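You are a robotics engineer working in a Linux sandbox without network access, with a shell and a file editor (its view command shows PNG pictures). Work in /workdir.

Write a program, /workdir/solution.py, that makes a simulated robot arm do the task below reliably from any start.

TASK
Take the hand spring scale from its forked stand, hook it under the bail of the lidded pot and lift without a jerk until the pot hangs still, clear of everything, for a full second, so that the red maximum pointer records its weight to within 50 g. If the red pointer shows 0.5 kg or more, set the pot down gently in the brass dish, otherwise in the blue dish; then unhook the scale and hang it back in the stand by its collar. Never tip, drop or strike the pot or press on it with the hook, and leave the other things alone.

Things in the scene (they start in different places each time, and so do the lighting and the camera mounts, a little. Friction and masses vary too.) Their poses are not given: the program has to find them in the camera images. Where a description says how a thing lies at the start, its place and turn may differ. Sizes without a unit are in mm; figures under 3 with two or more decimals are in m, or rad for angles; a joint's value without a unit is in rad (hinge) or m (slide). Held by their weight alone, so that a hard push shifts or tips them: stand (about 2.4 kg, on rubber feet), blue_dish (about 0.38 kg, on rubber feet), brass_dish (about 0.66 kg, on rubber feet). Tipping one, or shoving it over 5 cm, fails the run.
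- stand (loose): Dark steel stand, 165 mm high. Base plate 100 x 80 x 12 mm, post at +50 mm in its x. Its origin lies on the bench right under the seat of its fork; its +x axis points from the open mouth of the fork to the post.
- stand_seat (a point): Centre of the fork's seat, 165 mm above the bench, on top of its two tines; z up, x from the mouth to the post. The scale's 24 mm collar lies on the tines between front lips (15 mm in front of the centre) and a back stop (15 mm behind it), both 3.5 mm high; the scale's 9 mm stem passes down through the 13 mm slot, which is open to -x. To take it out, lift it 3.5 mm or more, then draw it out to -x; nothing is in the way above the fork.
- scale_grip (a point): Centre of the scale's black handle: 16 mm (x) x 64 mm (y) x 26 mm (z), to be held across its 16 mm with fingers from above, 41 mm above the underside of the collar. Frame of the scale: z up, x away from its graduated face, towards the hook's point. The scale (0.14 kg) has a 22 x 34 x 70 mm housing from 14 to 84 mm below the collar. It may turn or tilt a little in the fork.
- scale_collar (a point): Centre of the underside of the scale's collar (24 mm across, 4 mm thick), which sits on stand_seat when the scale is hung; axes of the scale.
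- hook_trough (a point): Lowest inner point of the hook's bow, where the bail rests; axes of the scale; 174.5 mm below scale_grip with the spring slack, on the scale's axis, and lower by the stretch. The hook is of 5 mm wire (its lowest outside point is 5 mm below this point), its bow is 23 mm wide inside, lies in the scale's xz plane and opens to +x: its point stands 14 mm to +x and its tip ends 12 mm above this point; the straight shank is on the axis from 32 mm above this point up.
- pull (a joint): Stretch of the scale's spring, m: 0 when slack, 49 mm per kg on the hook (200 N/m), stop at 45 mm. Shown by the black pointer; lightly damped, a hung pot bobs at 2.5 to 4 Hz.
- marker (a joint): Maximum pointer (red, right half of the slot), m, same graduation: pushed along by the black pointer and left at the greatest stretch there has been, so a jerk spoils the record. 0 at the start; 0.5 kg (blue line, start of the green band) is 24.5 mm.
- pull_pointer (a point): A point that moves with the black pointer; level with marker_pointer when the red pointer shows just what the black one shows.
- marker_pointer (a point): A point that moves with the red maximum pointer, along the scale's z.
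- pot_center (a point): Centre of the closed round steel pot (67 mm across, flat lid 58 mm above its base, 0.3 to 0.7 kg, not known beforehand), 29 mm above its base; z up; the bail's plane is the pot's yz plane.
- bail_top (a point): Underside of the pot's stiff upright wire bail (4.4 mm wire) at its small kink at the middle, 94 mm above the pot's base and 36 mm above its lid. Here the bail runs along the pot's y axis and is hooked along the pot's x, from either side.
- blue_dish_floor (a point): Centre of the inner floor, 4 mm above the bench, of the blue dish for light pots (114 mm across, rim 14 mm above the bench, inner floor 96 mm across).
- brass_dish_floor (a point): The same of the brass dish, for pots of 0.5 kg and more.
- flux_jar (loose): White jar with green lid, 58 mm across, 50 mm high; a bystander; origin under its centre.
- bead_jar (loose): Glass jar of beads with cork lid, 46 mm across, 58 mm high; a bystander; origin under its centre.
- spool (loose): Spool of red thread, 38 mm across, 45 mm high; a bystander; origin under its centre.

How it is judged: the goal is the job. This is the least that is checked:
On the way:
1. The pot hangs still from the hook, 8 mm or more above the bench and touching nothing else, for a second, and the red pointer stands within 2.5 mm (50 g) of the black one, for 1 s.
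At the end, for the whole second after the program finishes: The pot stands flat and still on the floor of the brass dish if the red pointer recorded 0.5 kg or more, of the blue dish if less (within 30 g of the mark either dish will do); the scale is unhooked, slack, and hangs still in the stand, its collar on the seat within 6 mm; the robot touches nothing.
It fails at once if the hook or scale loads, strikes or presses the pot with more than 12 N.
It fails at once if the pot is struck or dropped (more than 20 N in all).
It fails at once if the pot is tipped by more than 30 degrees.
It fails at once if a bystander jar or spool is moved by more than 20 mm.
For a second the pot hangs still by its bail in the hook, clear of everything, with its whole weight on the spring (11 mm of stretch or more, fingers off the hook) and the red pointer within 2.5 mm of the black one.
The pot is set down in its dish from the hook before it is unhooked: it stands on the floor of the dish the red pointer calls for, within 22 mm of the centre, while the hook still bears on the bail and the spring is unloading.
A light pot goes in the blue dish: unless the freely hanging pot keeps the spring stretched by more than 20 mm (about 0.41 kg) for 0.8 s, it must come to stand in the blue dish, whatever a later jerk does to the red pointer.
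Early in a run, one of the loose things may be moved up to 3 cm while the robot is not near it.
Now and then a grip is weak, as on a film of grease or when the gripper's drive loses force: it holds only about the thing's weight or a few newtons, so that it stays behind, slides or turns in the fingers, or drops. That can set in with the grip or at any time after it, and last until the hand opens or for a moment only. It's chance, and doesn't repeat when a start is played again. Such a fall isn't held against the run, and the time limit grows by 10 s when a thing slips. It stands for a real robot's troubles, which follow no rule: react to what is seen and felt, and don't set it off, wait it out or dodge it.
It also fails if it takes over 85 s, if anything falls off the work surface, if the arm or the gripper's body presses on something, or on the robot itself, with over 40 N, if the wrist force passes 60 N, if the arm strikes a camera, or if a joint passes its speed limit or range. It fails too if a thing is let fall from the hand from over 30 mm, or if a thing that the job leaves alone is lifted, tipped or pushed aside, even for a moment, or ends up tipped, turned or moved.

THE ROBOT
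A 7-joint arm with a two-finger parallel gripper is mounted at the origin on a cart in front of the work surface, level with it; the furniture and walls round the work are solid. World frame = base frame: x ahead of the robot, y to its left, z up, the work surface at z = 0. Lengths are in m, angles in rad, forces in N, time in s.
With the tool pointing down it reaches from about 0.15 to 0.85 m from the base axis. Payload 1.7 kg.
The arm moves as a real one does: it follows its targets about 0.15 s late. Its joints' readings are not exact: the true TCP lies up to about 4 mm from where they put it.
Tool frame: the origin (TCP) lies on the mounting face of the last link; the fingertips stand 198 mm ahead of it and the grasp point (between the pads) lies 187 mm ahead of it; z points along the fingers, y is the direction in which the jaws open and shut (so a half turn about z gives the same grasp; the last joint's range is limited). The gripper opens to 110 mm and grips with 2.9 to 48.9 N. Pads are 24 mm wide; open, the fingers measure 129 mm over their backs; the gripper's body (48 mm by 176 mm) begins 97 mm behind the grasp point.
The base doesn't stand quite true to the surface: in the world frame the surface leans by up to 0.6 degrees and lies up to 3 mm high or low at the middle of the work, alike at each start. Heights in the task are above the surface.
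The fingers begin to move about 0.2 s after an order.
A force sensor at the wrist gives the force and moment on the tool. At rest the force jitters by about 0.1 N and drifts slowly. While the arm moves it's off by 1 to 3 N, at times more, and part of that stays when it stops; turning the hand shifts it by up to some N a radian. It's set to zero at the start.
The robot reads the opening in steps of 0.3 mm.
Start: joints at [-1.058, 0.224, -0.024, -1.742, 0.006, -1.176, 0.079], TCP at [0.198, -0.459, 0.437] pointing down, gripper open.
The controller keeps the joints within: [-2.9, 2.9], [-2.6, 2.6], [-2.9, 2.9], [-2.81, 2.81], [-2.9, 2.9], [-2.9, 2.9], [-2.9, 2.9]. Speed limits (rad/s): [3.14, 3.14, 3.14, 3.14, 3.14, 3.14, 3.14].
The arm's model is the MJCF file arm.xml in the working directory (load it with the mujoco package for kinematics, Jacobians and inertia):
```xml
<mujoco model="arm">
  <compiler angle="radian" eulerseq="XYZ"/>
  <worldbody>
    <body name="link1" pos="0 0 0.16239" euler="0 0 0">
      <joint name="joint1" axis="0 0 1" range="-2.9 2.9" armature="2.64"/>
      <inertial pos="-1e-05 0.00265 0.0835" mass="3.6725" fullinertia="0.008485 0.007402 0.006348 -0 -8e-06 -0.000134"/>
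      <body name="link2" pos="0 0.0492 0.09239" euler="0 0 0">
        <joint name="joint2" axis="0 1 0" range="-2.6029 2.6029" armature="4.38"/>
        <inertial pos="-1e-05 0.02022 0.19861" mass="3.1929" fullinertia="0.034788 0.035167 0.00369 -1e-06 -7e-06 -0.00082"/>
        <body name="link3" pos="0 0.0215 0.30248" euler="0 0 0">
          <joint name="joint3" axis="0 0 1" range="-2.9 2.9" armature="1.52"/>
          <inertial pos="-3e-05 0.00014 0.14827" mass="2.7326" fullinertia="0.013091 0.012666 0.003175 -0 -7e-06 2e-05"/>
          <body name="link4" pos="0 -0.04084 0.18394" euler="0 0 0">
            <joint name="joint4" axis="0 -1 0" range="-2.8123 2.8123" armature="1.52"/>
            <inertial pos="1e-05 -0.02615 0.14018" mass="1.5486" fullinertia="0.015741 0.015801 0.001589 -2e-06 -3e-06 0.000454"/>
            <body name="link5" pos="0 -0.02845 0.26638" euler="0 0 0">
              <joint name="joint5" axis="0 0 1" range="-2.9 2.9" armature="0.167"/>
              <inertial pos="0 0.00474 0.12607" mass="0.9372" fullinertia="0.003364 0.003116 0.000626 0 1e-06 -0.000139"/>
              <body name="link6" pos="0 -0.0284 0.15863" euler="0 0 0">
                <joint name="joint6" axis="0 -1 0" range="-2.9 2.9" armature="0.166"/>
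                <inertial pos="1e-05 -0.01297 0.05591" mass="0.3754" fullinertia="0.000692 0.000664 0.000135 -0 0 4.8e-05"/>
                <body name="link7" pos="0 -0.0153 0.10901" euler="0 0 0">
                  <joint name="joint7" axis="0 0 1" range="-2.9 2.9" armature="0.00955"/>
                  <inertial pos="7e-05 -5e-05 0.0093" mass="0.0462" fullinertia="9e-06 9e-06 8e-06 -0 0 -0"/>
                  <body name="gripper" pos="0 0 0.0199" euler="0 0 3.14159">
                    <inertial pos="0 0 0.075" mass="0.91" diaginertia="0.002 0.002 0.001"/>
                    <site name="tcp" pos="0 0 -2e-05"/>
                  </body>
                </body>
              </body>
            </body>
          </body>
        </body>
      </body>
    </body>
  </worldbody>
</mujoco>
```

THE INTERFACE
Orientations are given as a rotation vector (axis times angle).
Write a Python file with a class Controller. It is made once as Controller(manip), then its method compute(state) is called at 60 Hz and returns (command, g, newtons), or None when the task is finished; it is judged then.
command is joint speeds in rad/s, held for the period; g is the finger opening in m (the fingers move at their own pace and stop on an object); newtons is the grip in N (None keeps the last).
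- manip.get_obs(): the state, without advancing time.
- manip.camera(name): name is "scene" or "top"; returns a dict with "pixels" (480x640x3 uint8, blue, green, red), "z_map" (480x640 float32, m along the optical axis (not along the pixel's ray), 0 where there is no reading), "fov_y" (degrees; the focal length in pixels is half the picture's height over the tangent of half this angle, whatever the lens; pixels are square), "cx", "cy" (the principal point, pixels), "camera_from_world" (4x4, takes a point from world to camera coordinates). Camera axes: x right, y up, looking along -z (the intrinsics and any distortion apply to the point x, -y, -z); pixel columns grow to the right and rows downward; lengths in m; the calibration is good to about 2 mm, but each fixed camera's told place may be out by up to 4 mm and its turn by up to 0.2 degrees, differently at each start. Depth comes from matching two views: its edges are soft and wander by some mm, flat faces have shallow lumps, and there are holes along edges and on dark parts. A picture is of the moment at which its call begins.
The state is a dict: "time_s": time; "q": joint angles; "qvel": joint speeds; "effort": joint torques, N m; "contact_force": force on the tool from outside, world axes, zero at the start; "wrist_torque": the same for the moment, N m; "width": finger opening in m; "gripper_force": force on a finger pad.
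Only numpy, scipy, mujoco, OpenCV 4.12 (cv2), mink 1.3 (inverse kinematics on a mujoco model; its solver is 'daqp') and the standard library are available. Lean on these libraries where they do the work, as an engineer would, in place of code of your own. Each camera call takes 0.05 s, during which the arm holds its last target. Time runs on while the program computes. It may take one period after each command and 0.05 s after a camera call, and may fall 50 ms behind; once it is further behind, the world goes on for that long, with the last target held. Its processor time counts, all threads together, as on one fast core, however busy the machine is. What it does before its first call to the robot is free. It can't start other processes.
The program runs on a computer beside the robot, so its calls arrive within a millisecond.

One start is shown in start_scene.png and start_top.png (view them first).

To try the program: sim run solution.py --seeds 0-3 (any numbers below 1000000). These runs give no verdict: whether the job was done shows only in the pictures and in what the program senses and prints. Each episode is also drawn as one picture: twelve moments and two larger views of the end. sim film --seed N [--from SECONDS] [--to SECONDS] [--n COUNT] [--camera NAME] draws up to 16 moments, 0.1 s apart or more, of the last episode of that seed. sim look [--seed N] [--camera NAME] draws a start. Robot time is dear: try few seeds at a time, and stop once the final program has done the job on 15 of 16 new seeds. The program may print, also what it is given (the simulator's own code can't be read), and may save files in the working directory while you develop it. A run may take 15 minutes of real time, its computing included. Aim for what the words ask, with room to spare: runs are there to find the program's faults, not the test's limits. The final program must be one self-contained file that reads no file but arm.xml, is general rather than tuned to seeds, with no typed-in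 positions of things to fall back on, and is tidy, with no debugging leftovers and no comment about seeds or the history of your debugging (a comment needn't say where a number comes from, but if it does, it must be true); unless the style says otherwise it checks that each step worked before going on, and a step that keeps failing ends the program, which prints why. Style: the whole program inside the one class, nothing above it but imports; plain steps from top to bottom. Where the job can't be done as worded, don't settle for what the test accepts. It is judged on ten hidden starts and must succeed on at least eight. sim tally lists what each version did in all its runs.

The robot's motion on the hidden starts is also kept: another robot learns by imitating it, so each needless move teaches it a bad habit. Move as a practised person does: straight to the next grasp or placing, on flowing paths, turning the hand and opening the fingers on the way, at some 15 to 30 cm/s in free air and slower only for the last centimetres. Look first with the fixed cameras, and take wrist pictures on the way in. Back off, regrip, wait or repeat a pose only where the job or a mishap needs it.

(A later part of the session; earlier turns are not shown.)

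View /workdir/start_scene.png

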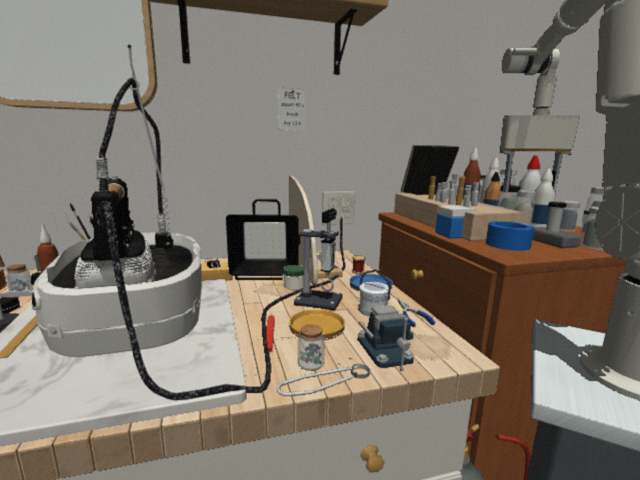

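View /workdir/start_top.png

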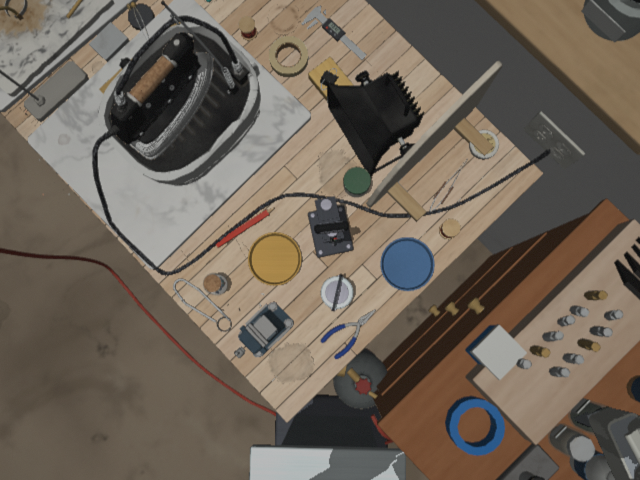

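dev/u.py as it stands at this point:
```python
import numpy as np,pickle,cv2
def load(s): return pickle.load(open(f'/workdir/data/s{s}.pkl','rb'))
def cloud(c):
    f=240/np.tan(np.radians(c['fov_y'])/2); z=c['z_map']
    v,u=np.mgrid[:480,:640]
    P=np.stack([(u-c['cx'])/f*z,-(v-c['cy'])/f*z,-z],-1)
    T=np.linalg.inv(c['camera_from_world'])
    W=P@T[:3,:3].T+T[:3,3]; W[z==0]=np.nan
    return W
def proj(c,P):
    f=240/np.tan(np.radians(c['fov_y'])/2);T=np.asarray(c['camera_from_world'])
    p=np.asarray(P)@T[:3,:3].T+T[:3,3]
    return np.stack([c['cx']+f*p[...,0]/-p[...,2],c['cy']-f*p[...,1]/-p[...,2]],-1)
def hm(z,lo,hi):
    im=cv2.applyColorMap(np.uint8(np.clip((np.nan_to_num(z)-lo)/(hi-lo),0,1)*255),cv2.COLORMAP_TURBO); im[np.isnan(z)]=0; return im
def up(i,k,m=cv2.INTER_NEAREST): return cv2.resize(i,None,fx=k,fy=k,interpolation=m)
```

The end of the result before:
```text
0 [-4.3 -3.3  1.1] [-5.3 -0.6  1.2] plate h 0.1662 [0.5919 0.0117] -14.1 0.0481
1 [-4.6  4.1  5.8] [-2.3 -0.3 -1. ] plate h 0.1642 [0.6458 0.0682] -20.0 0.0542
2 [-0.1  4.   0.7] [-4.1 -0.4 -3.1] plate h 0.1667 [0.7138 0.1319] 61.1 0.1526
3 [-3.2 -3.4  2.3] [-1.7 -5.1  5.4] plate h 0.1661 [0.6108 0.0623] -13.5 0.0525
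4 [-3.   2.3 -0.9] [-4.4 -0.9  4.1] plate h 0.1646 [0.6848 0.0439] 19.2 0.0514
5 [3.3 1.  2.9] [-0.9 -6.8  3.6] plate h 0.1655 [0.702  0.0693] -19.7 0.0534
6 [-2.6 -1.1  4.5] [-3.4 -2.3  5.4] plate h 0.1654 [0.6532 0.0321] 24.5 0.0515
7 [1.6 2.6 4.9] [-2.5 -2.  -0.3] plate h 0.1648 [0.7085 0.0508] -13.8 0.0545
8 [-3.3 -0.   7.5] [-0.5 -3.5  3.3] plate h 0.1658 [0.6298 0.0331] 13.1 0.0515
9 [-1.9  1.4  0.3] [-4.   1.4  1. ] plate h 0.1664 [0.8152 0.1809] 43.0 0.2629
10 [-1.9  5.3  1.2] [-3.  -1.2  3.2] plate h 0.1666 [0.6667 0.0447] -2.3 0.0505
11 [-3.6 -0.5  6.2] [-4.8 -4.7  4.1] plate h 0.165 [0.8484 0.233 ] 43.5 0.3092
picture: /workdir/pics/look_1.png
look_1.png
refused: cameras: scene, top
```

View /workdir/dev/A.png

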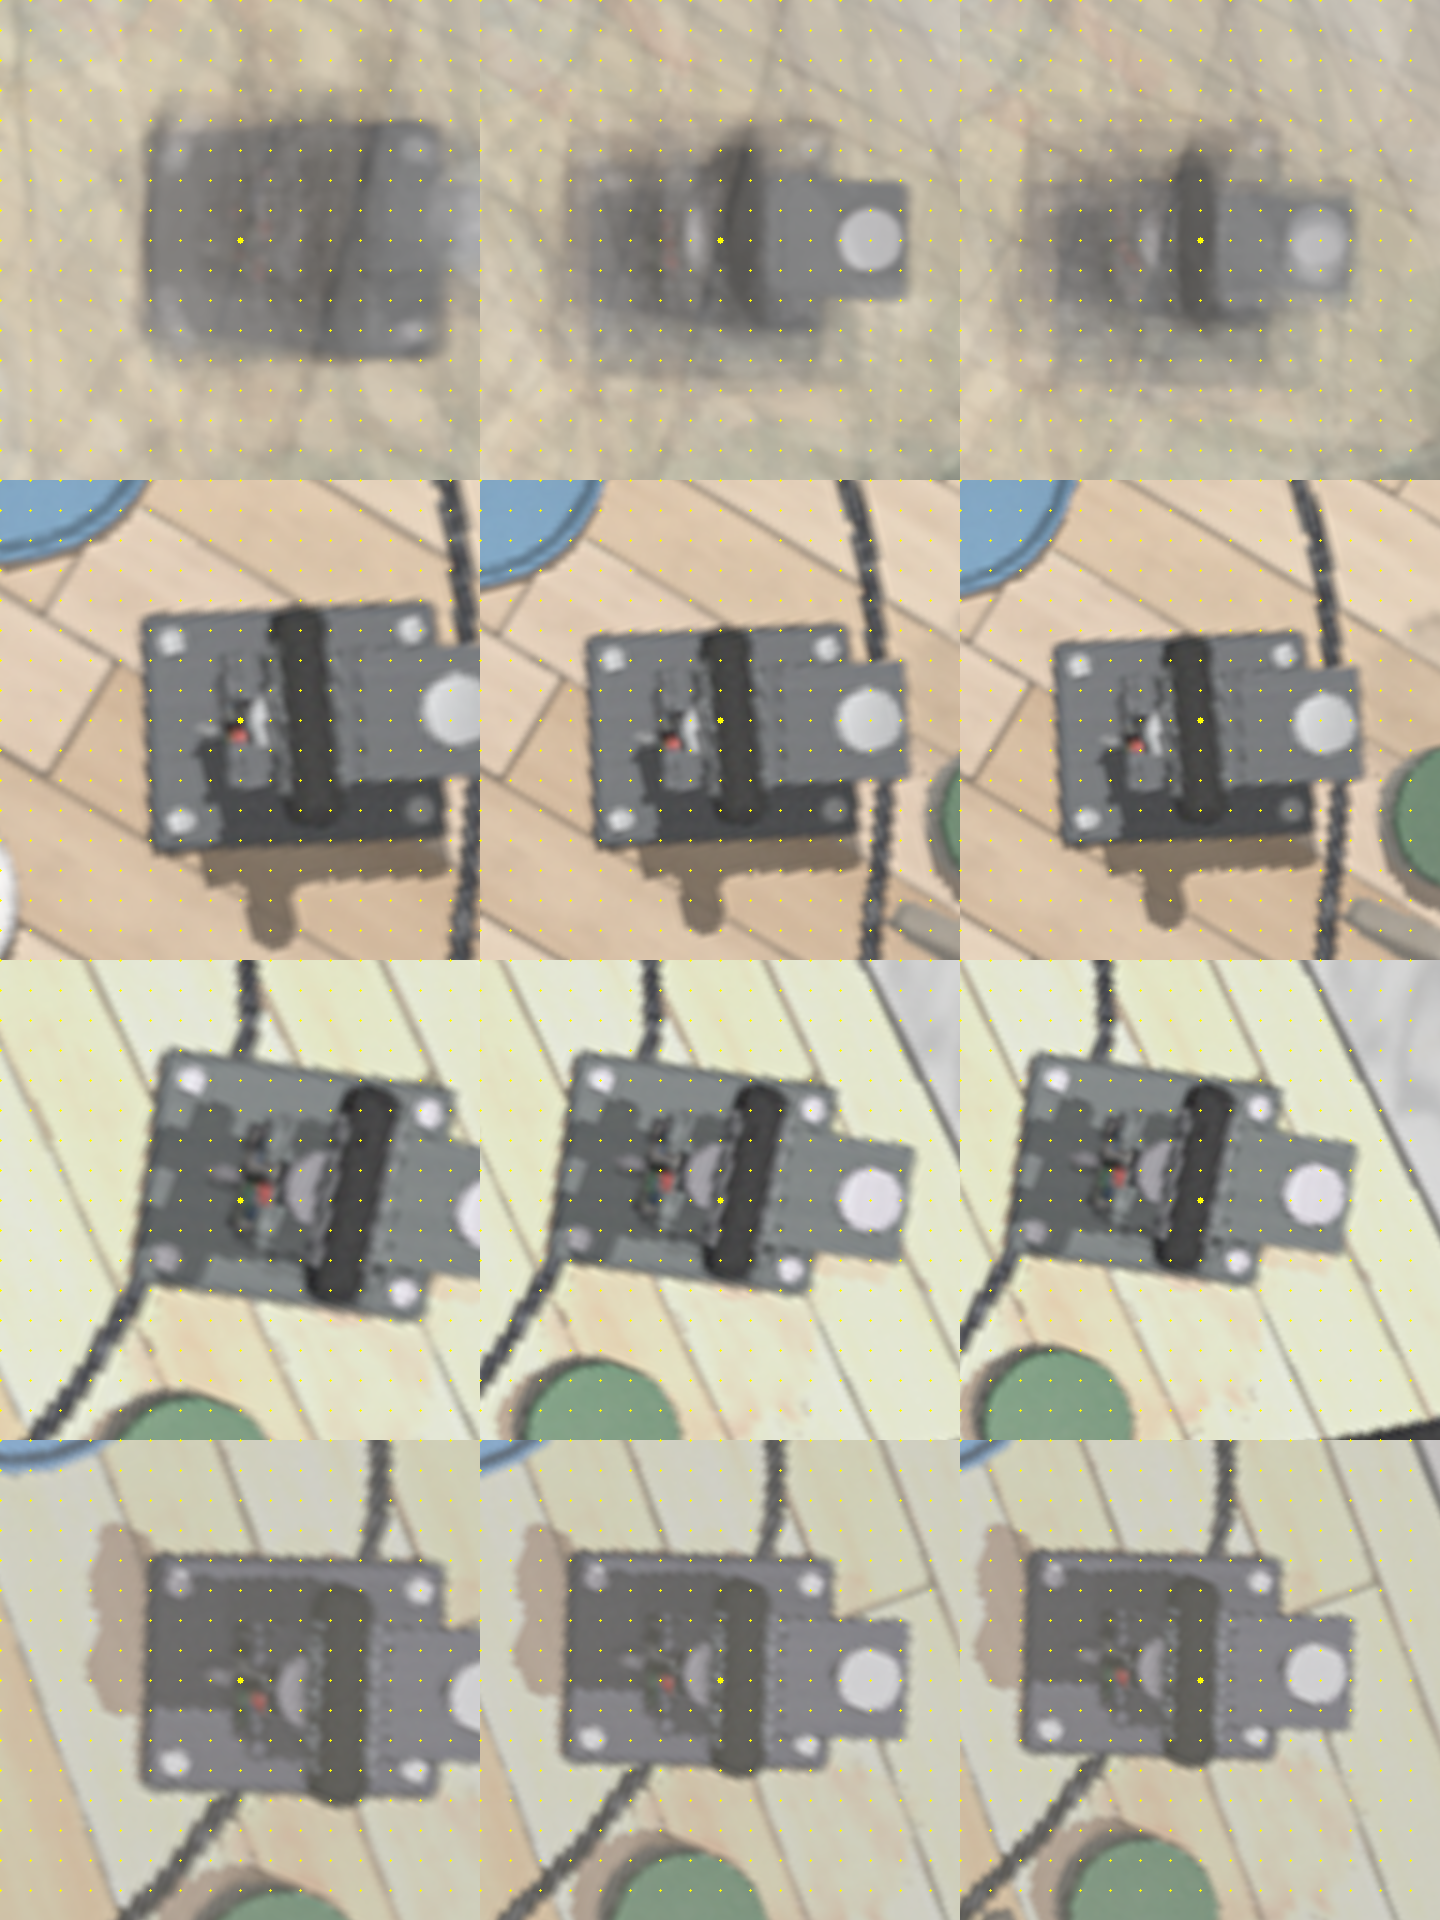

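```bash
cd /workdir/dev; cat > vis.py <<'E'
from types import SimpleNamespace
import cv2, numpy as np
from scipy import ndimage
from scipy.optimize import least_squares
class Vis:
    @staticmethod
    def turn(yaw):
        c, s = np.cos(yaw), np.sin(yaw)
        return np.array([[c, -s, 0], [s, c, 0], [0, 0, 1]])

    def place(self, pose, points):
        """World points of a model that stands at pose = (x, y, z, yaw)."""
        return np.asarray(points) @ self.turn(pose[3]).T + pose[:3]

    def look(self, name, frames=1):
        """An averaged picture, with a 3-D point per pixel whose z is the height above the bench."""
        shots = [self.manip.camera(name) for _ in range(frames)]
        cam = shots[0]
        image = sum(s["pixels"].astype(np.float32) for s in shots) / frames
        readings = sum((s["z_map"] > 0).astype(np.float32) for s in shots)
        depth = sum(s["z_map"] for s in shots) / np.where(readings > 0, readings, np.float32("nan"))
        rows, cols = depth.shape
        focal = rows / 2 / np.tan(np.radians(cam["fov_y"]) / 2)
        lens = np.array([[focal, 0, -cam["cx"], 0], [0, -focal, -cam["cy"], 0], [0, 0, -1, 0], [0, 0, 0, 1]])
        matrix = lens @ cam["camera_from_world"]
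        v, u = np.indices(depth.shape, np.float32)
        rays = cv2.merge([u * depth, v * depth, depth])
        if name not in self.bench:
            self.bench[name] = self.find_bench(cv2.transform(rays[::4, ::4], np.linalg.inv(matrix)[:3]))
        matrix = matrix @ self.bench[name]
        return SimpleNamespace(image=image, grey=cv2.cvtColor(image, cv2.COLOR_BGR2GRAY), depth=depth, matrix=matrix,
                               eye=np.linalg.inv(matrix)[:3, 3], cloud=cv2.transform(rays, np.linalg.inv(matrix)[:3]))

    @staticmethod
    def find_bench(cloud):
        """The 4x4 matrix that takes (x, y, height above the bench) to the world."""
        points = cloud.reshape(-1, 3)
        reach = np.hypot(points[:, 0], points[:, 1])
        points = points[(abs(points[:, 2]) < 0.015) & (reach > 0.25) & (reach < 0.85)]
        terms = np.c_[points[:, :2], np.ones(len(points))]
        plane = np.array([0, 0, np.median(points[:, 2])])
        for band in (0.007, 0.005, 0.004, 0.004):
            on = abs(terms @ plane - points[:, 2]) < band
            plane = np.linalg.lstsq(terms[on], points[on, 2], rcond=None)[0]
        matrix = np.eye(4)
        matrix[2, [0, 1, 3]] = plane
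        return matrix

    @staticmethod
    def project(view, points):
        """Pixel positions and depths of points."""
        p = points @ view.matrix[:3, :3].T + view.matrix[:3, 3]
        return p[..., :2] / p[..., 2:], p[..., 2]

    @staticmethod
    def sample(picture, pixels, method=cv2.INTER_LINEAR):
        return cv2.remap(picture, pixels.astype(np.float32), None, method, borderMode=cv2.BORDER_REPLICATE)

    @staticmethod
    def line(a, b, kind, n=12):
        """Outline samples (point, tangent, kind) along a segment."""
        return np.c_[np.linspace(a, b, n), np.tile(np.subtract(b, a), (n, 1)), np.full(n, kind)]

    @staticmethod
    def circle(centre, radius, kind, n=24):
        a = np.linspace(0, 2 * np.pi, n, endpoint=False)
        return np.c_[centre + radius * np.c_[np.cos(a), np.sin(a), 0 * a], -np.sin(a), np.cos(a), 0 * a, np.full(n, kind)]

    DARK, BRIGHT, ANY, WIRE = range(4)   # dark on the left, bright on the left, any step, thin dark line

    def fit_outline(self, view, outline, pose, free=(0, 1, 3), reaches=(4, 2.5, 1.5)):
        pose, free = np.array(pose, float), list(free)
        index = np.arange(len(outline))
        for reach in reaches:
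            at = self.project(view, self.place(pose, outline[:, :3]))[0]
            along = self.project(view, self.place(pose, outline[:, :3] + 1e-3 * outline[:, 3:6]))[0] - at
            right = along[:, ::-1] * [-1, 1] / np.linalg.norm(along, axis=1, keepdims=True)
            steps = np.arange(-reach - 1.5, reach + 1.51, 0.125)
            colour = self.sample(view.image, at[:, None] + steps[:, None] * right[:, None], cv2.INTER_CUBIC)
            step = colour[:, 18:-6] - colour[:, 6:-18]
            grey = colour.mean(2)
            wire = np.minimum(grey[:, 24:], grey[:, :-24]) - grey[:, 12:-12]
            response = np.array([step.mean(2), -step.mean(2), abs(step).mean(2), wire])[outline[:, 6].astype(int), index]
            best = response.argmax(1)
            strength = response[index, best]
            weight = np.clip(strength / 15, 0, 1) * (best > 0) * (best < response.shape[1] - 1)
            found = at + steps[12 + best, None] * right
            start = pose.copy()

            def misfit(change):
                pose[free] = start[free] + change
                gap = self.project(view, self.place(pose, outline[:, :3]))[0] - found
                return np.r_[weight * (gap * right).sum(1), change * np.array([100, 100, 100, 3])[free]]

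            result = least_squares(misfit, np.zeros(len(free)), loss="cauchy", f_scale=0.4, x_scale="jac", ftol=1e-3)
            pose[free] = start[free] + result.x
        self.dbg=(found,weight)
        return pose, np.mean((weight > 0.4) & (abs(result.fun[index]) < 0.7 * weight))

    def stand_outline(self):
        z = 0.012
        return np.vstack([
            self.line((-0.028, -0.04, z), (0.064, -0.04, z), self.DARK, 20),
            self.line((0.064, 0.04, z), (-0.028, 0.04, z), self.DARK, 20),
            self.line((-0.032, 0.036, 0.004), (-0.032, -0.036, 0.004), self.DARK, 16),
            self.line((0.042, -0.02, 0.165), (0.06, -0.02, 0.165), self.DARK, 6),
            self.line((0.063, -0.017, 0.165), (0.063, 0.017, 0.165), self.DARK, 8),
            self.line((0.06, 0.02, 0.165), (0.042, 0.02, 0.165), self.DARK, 6),
            self.circle((0.05, 0, 0.167), 0.0105, self.BRIGHT)])

    def handle_outline(self):
        return np.vstack([
            self.line((0.008, -0.027, 0.214), (0.008, 0.027, 0.214), self.DARK, 16),
            self.line((-0.008, 0.027, 0.198), (-0.008, -0.027, 0.198), self.DARK, 16),
            self.line((-0.004, -0.032, 0.21), (0.004, -0.032, 0.21), self.DARK, 4),
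            self.line((0.004, 0.032, 0.21), (-0.004, 0.032, 0.21), self.DARK, 4)])

    def bail_outline(self):
        a = np.linspace(0.55, np.pi - 0.55, 24)
        return np.c_[0 * a, 0.037 * np.cos(a), 0.056 + 0.038 * np.sin(a), 0 * a, -np.sin(a), np.cos(a), np.full(24, self.WIRE)]

    def blobs(self, view, low, high, least):
        """The 3-D points of each connected patch of the picture within a band of heights."""
        height = view.cloud[..., 2]
        mask = cv2.morphologyEx(np.uint8((height > low) & (height < high)), cv2.MORPH_OPEN, np.ones((3, 3)))
        labels = ndimage.label(mask)[0]
        for n, box in enumerate(ndimage.find_objects(labels), 1):
            inside = labels[box] == n
            if inside.sum() >= least:
                yield view.cloud[box][inside], view.image[box][inside]

    def find_stand(self, view):
        x, y = np.mgrid[-0.04:0.0801:0.005, -0.045:0.0451:0.005].reshape(2, -1)
        handle = (abs(x) < 0.006) & (abs(y) < 0.028)
        plate = (x > 0.018) & (x < 0.061) & (abs(y) < 0.017)
        clear = ((abs(y) > 0.027) & (abs(x) > 0.022)) | (x > 0.068) | (abs(y) > 0.038)
        model = np.c_[x, y, np.where(handle, 0.217, 0.165)]
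        turned = np.array([model @ self.turn(yaw).T for yaw in np.radians(np.arange(0, 360, 6))])
        best, pose = 0, None
        for points, _ in self.blobs(view, 0.155, 0.175, 120):
            if len(points) > 1200:
                continue
            for shift in (0.03, 0.034, 0.038, 0.042):
                yaws = np.radians(np.arange(0, 360, 6))
                origins = np.c_[points[:, :2].mean(0) - shift * np.c_[np.cos(yaws), np.sin(yaws)], 0 * yaws]
                pixels, depth = self.project(view, turned + origins[:, None])
                beyond = self.sample(view.depth, pixels, cv2.INTER_NEAREST) - depth
                score = (abs(beyond[:, handle]) < 0.015).mean(1) + (abs(beyond[:, plate]) < 0.012).mean(1) + (beyond[:, clear] > 0.05).mean(1)
                if score.max() > best:
                    best, pose = score.max(), np.r_[origins[score.argmax()], yaws[score.argmax()]]
        self.sc=best
        if best < 1.7:
            return None
        pose[3] = (pose[3] + np.pi) % (2 * np.pi) - np.pi
        pose, self.share = self.fit_outline(view, self.stand_outline(), pose, reaches=(5, 4, 2.5, 1.5))
        return pose

    def find_pot(self, view):
        best, pot = 0.5, None
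        for points, colours in self.blobs(view, 0.045, 0.1, 500):
            centre, radius = cv2.minEnclosingCircle(points[:, :2] * 1000)
            colour = np.median(colours, 0)
            if not (30 < radius < 45 and colour.min() > 0.75 * colour.max()):
                continue
            pose = np.r_[points[:, :2].mean(0), 0, 0]
            yaws = np.radians(np.arange(-90, 90, 3))
            bail = self.bail_outline()
            pixels = self.project(view, np.array([self.place(pose + [0, 0, 0, yaw], bail[:, :3]) for yaw in yaws]))[0]
            pose[3] = yaws[self.sample(cv2.GaussianBlur(view.grey, None, 1.2), pixels).mean(1).argmin()]
            pose, share = self.fit_outline(view, np.vstack([bail, self.circle((0, 0, 0.056), 0.0335, self.ANY, 36)]), pose, reaches=(3, 2, 1.5))
            if share > best:
                best, pot = share, pose
        self.share=best
        return pot

    def find_dish(self, view, sign, near=None):
        cell = 0.003
        (x0, y0), half = ((0.5, 0), 0.4) if near is None else (near[:2], 0.12)
        x, y = np.mgrid[x0 - half:x0 + half:cell, y0 - half:y0 + half:cell]
        pixels = self.project(view, np.dstack([x, y, 0 * x + 0.008]))[0]
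        blue, green, red = cv2.split(self.sample(view.image, pixels) + 1)
        seen = abs(self.sample(view.cloud, pixels, cv2.INTER_NEAREST)[..., 2] - 0.005) < 0.016
        coloured = (np.minimum(green, red) > 1.55 * blue) if sign > 0 else (blue > 1.25 * red)
        votes = np.float32(seen * (2.0 * coloured - 1))
        r = np.hypot(*np.mgrid[-23:24, -23:24]) * cell
        kernel = np.float32(np.clip((0.057 - r) / cell, -1, 1) * (r < 0.069))
        score = cv2.filter2D(votes, -1, kernel / abs(kernel).sum())
        at = np.unravel_index(score.argmax(), score.shape)
        self.share=score[at]
        return np.array([x[at], y[at], 0, 0]) if score[at] > 0.2 else None
E
cat > v4.py <<'E'
from u import *
from vis import *
import time
class M:
    def __init__(s,d): s.d=d;s.i=0
    def camera(s,n): s.i+=1;return s.d[n][s.i%3]
def draw(V,v,items,c,k=6,h=45):
    c=V.project(v,np.array(c))[0].astype(int);im=up(np.uint8(255*(v.image[c[1]-h:c[1]+h,c[0]-h:c[0]+h]/255)**.7),k,cv2.INTER_CUBIC)
    for p,o,col in items:
        for q in V.project(v,V.place(p,o[:,:3]))[0]: cv2.circle(im,tuple(int(a) for a in (q-c+h+.5)*k),1,col,-1)
    return im
if __name__=='__main__':
  A=[];B=[]
  np.set_printoptions(precision=1,suppress=True,linewidth=200)
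  for s in range(12):
    V=Vis();V.manip=M(load(s));V.bench={};t=time.process_time()
    v=V.look('top',3);t1=time.process_time();st=V.find_stand(v);a=V.sc,V.share;hd,b=V.fit_outline(v,V.handle_outline(),st,reaches=(3,2,1.5));pot=V.find_pot(v);c=V.share
    d1=V.find_dish(v,1);e=V.share;d2=V.find_dish(v,-1);f=V.share;t2=time.process_time()
    w=V.look('scene',3);d3=V.find_dish(w,1,d1);g=V.share;d4=V.find_dish(w,-1,d2)
    k=np.array([1e3,1e3,1e3,57.3])
    print(s,st*k,(hd-st)*k,pot*k,(d1*k)[:2],(d2*k)[:2],((d3-d1)*k)[:2],((d4-d2)*k)[:2],np.array([*a,b,c,e,f,g,V.share,t1-t,t2-t1])*100)
    A.append(draw(V,v,[(st,V.stand_outline(),(0,0,255)),(hd,V.handle_outline(),(0,255,0))],st[:3]+[.02,0,.1],5,40))
    A.append(draw(V,v,[(pot,np.vstack([V.bail_outline(),V.circle((0,0,.056),.0335,0)]),(0,0,255))],pot[:3]+[0,0,.06],8,25))
    B.append(draw(V,w,[(st,V.stand_outline(),(0,0,255)),(hd,V.handle_outline(),(0,255,0))],st[:3]+[.02,0,.11],4,60))
    B.append(draw(V,w,[(pot,np.vstack([V.bail_outline(),V.circle((0,0,.058),.0335,0),V.circle((0,0,0),.0335,0)]),(0,0,255))],pot[:3]+[0,0,.05],8,30))
  cv2.imwrite('A.png',np.vstack([np.hstack(A[i:i+6]) for i in range(0,24,6)]))
  cv2.imwrite('B.png',np.vstack([np.hstack(B[i:i+4]) for i in range(0,16,4)]))
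E
python3 v4.py
```

View /workdir/dev/A.png

View /workdir/dev/B.png

```text
0 [591.4   8.6   0.  -11. ] [-1.5  0.5  0.   2.2] [473.1 -18.8   0.  -44.4] [ 547. -163.] [541. 137.] [  0. -18.] [-3. -9.] [253.1  92.   65.   60.   96.6  99.3  42.6  68.2   1.3   7.3]
1 [644.3  62.9   0.  -13.9] [-1.3 -0.2  0.  -2.3] [537.3  -6.    0.   20.2] [538. 128.] [ 535. -133.] [ 12. -15.] [  3. -12.] [264.6  85.   67.5  61.7  98.1  96.9  70.5  50.4   0.8   7.1]
2 [666.   43.3   0.    8.3] [-1.4  0.6  0.  -4.6] [454.2  28.7   0.  -47.1] [538. -61.] [547. 143.] [ 3. -9.] [ 0. -6.] [259.7  89.   77.5  65.   99.4  99.1  55.8  69.6   0.5   6.5]
3 [611.5  63.    0.  -15.4] [-1.7  1.3  0.  -6.3] [487.1   3.9   0.   67.7] [508. 164.] [ 547. -142.] [ 3. -3.] [3. 3.] [281.5  87.   80.   66.7  97.7  98.1  76.6  44.1   0.6   7.1]
4 [683.2  51.    0.   11.1] [-0.8 -2.3  0.  -3.4] [468.4   7.9   0.   50.2] [541. 152.] [535. -97.] [ 9. -9.] [ 9. -6.] [272.2  97.   80.   73.3  98.   98.5  66.3  47.9   0.4   7.3]
5 [708.2  81.4   0.  -35.5] [-5.  -5.7  0.   2. ] [456.4  16.    0.   64. ] [ 565. -112.] [565.  62.] [15. -9.] [ 6. -6.] [245.6  54.   62.5  63.3  99.   98.4  65.2  89.1   0.7   6.5]
6 [652.5  33.9   0.   22.5] [-1.4 -0.3  0.   0.4] [476.7   0.5   0.  -31.9] [ 532. -124.] [532. 116.] [ 6. -6.] [ 6. -3.] [247.2  92.   85.   65.   95.8  99.   39.7  76.3   0.5   7.8]
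7 [708.1  49.8   0.  -12.9] [-1.5  0.3  0.   3.9] [539.   -1.6   0.   77.9] [547. 146.] [ 520. -142.] [ 0. -9.] [-9. -6.] [262.   85.   62.5  68.3  98.2  92.4  64.   62.5   0.5   7. ]
8 [631.   31.2   0.   15.7] [-1.4 -0.7  0.  -1.5] [444.5  27.2   0.  -26.1] [508. 137.] [ 511. -157.] [  9. -12.] [ 9. -6.] [260.3  96.   67.5  75.   98.6  87.2  63.3  55.3   0.5   6.7]
9 [660.2  38.    0.   18.1] [-1.3 -0.8  0.   5.3] [481.5  28.9   0.   70.2] [ 541. -115.] [529. 140.] [-6. -9.] [-3. -9.] [267.5  94.   77.5  60.   98.7  98.8  41.6  61.4   1.1   7.6]
10 [667.   47.6   0.   -5.4] [-1.7  0.2  0.   4.8] [516.2  -7.9   0.   37.4] [505. 149.] [ 538. -133.] [  0. -12.] [-3. -3.] [245.3  95.   60.   56.7  97.5  97.4  57.4  35.1   0.8   7. ]
11 [662.3  55.    0.  -10.3] [-0.6  0.8  0.  -4.9] [520.3   0.2   0.  -60.6] [523. 134.] [ 541. -136.] [ 6. -6.] [ 3. -3.] [259.5  82.   87.5  65.   98.7  97.9  67.   42.    0.8   6.8]
```

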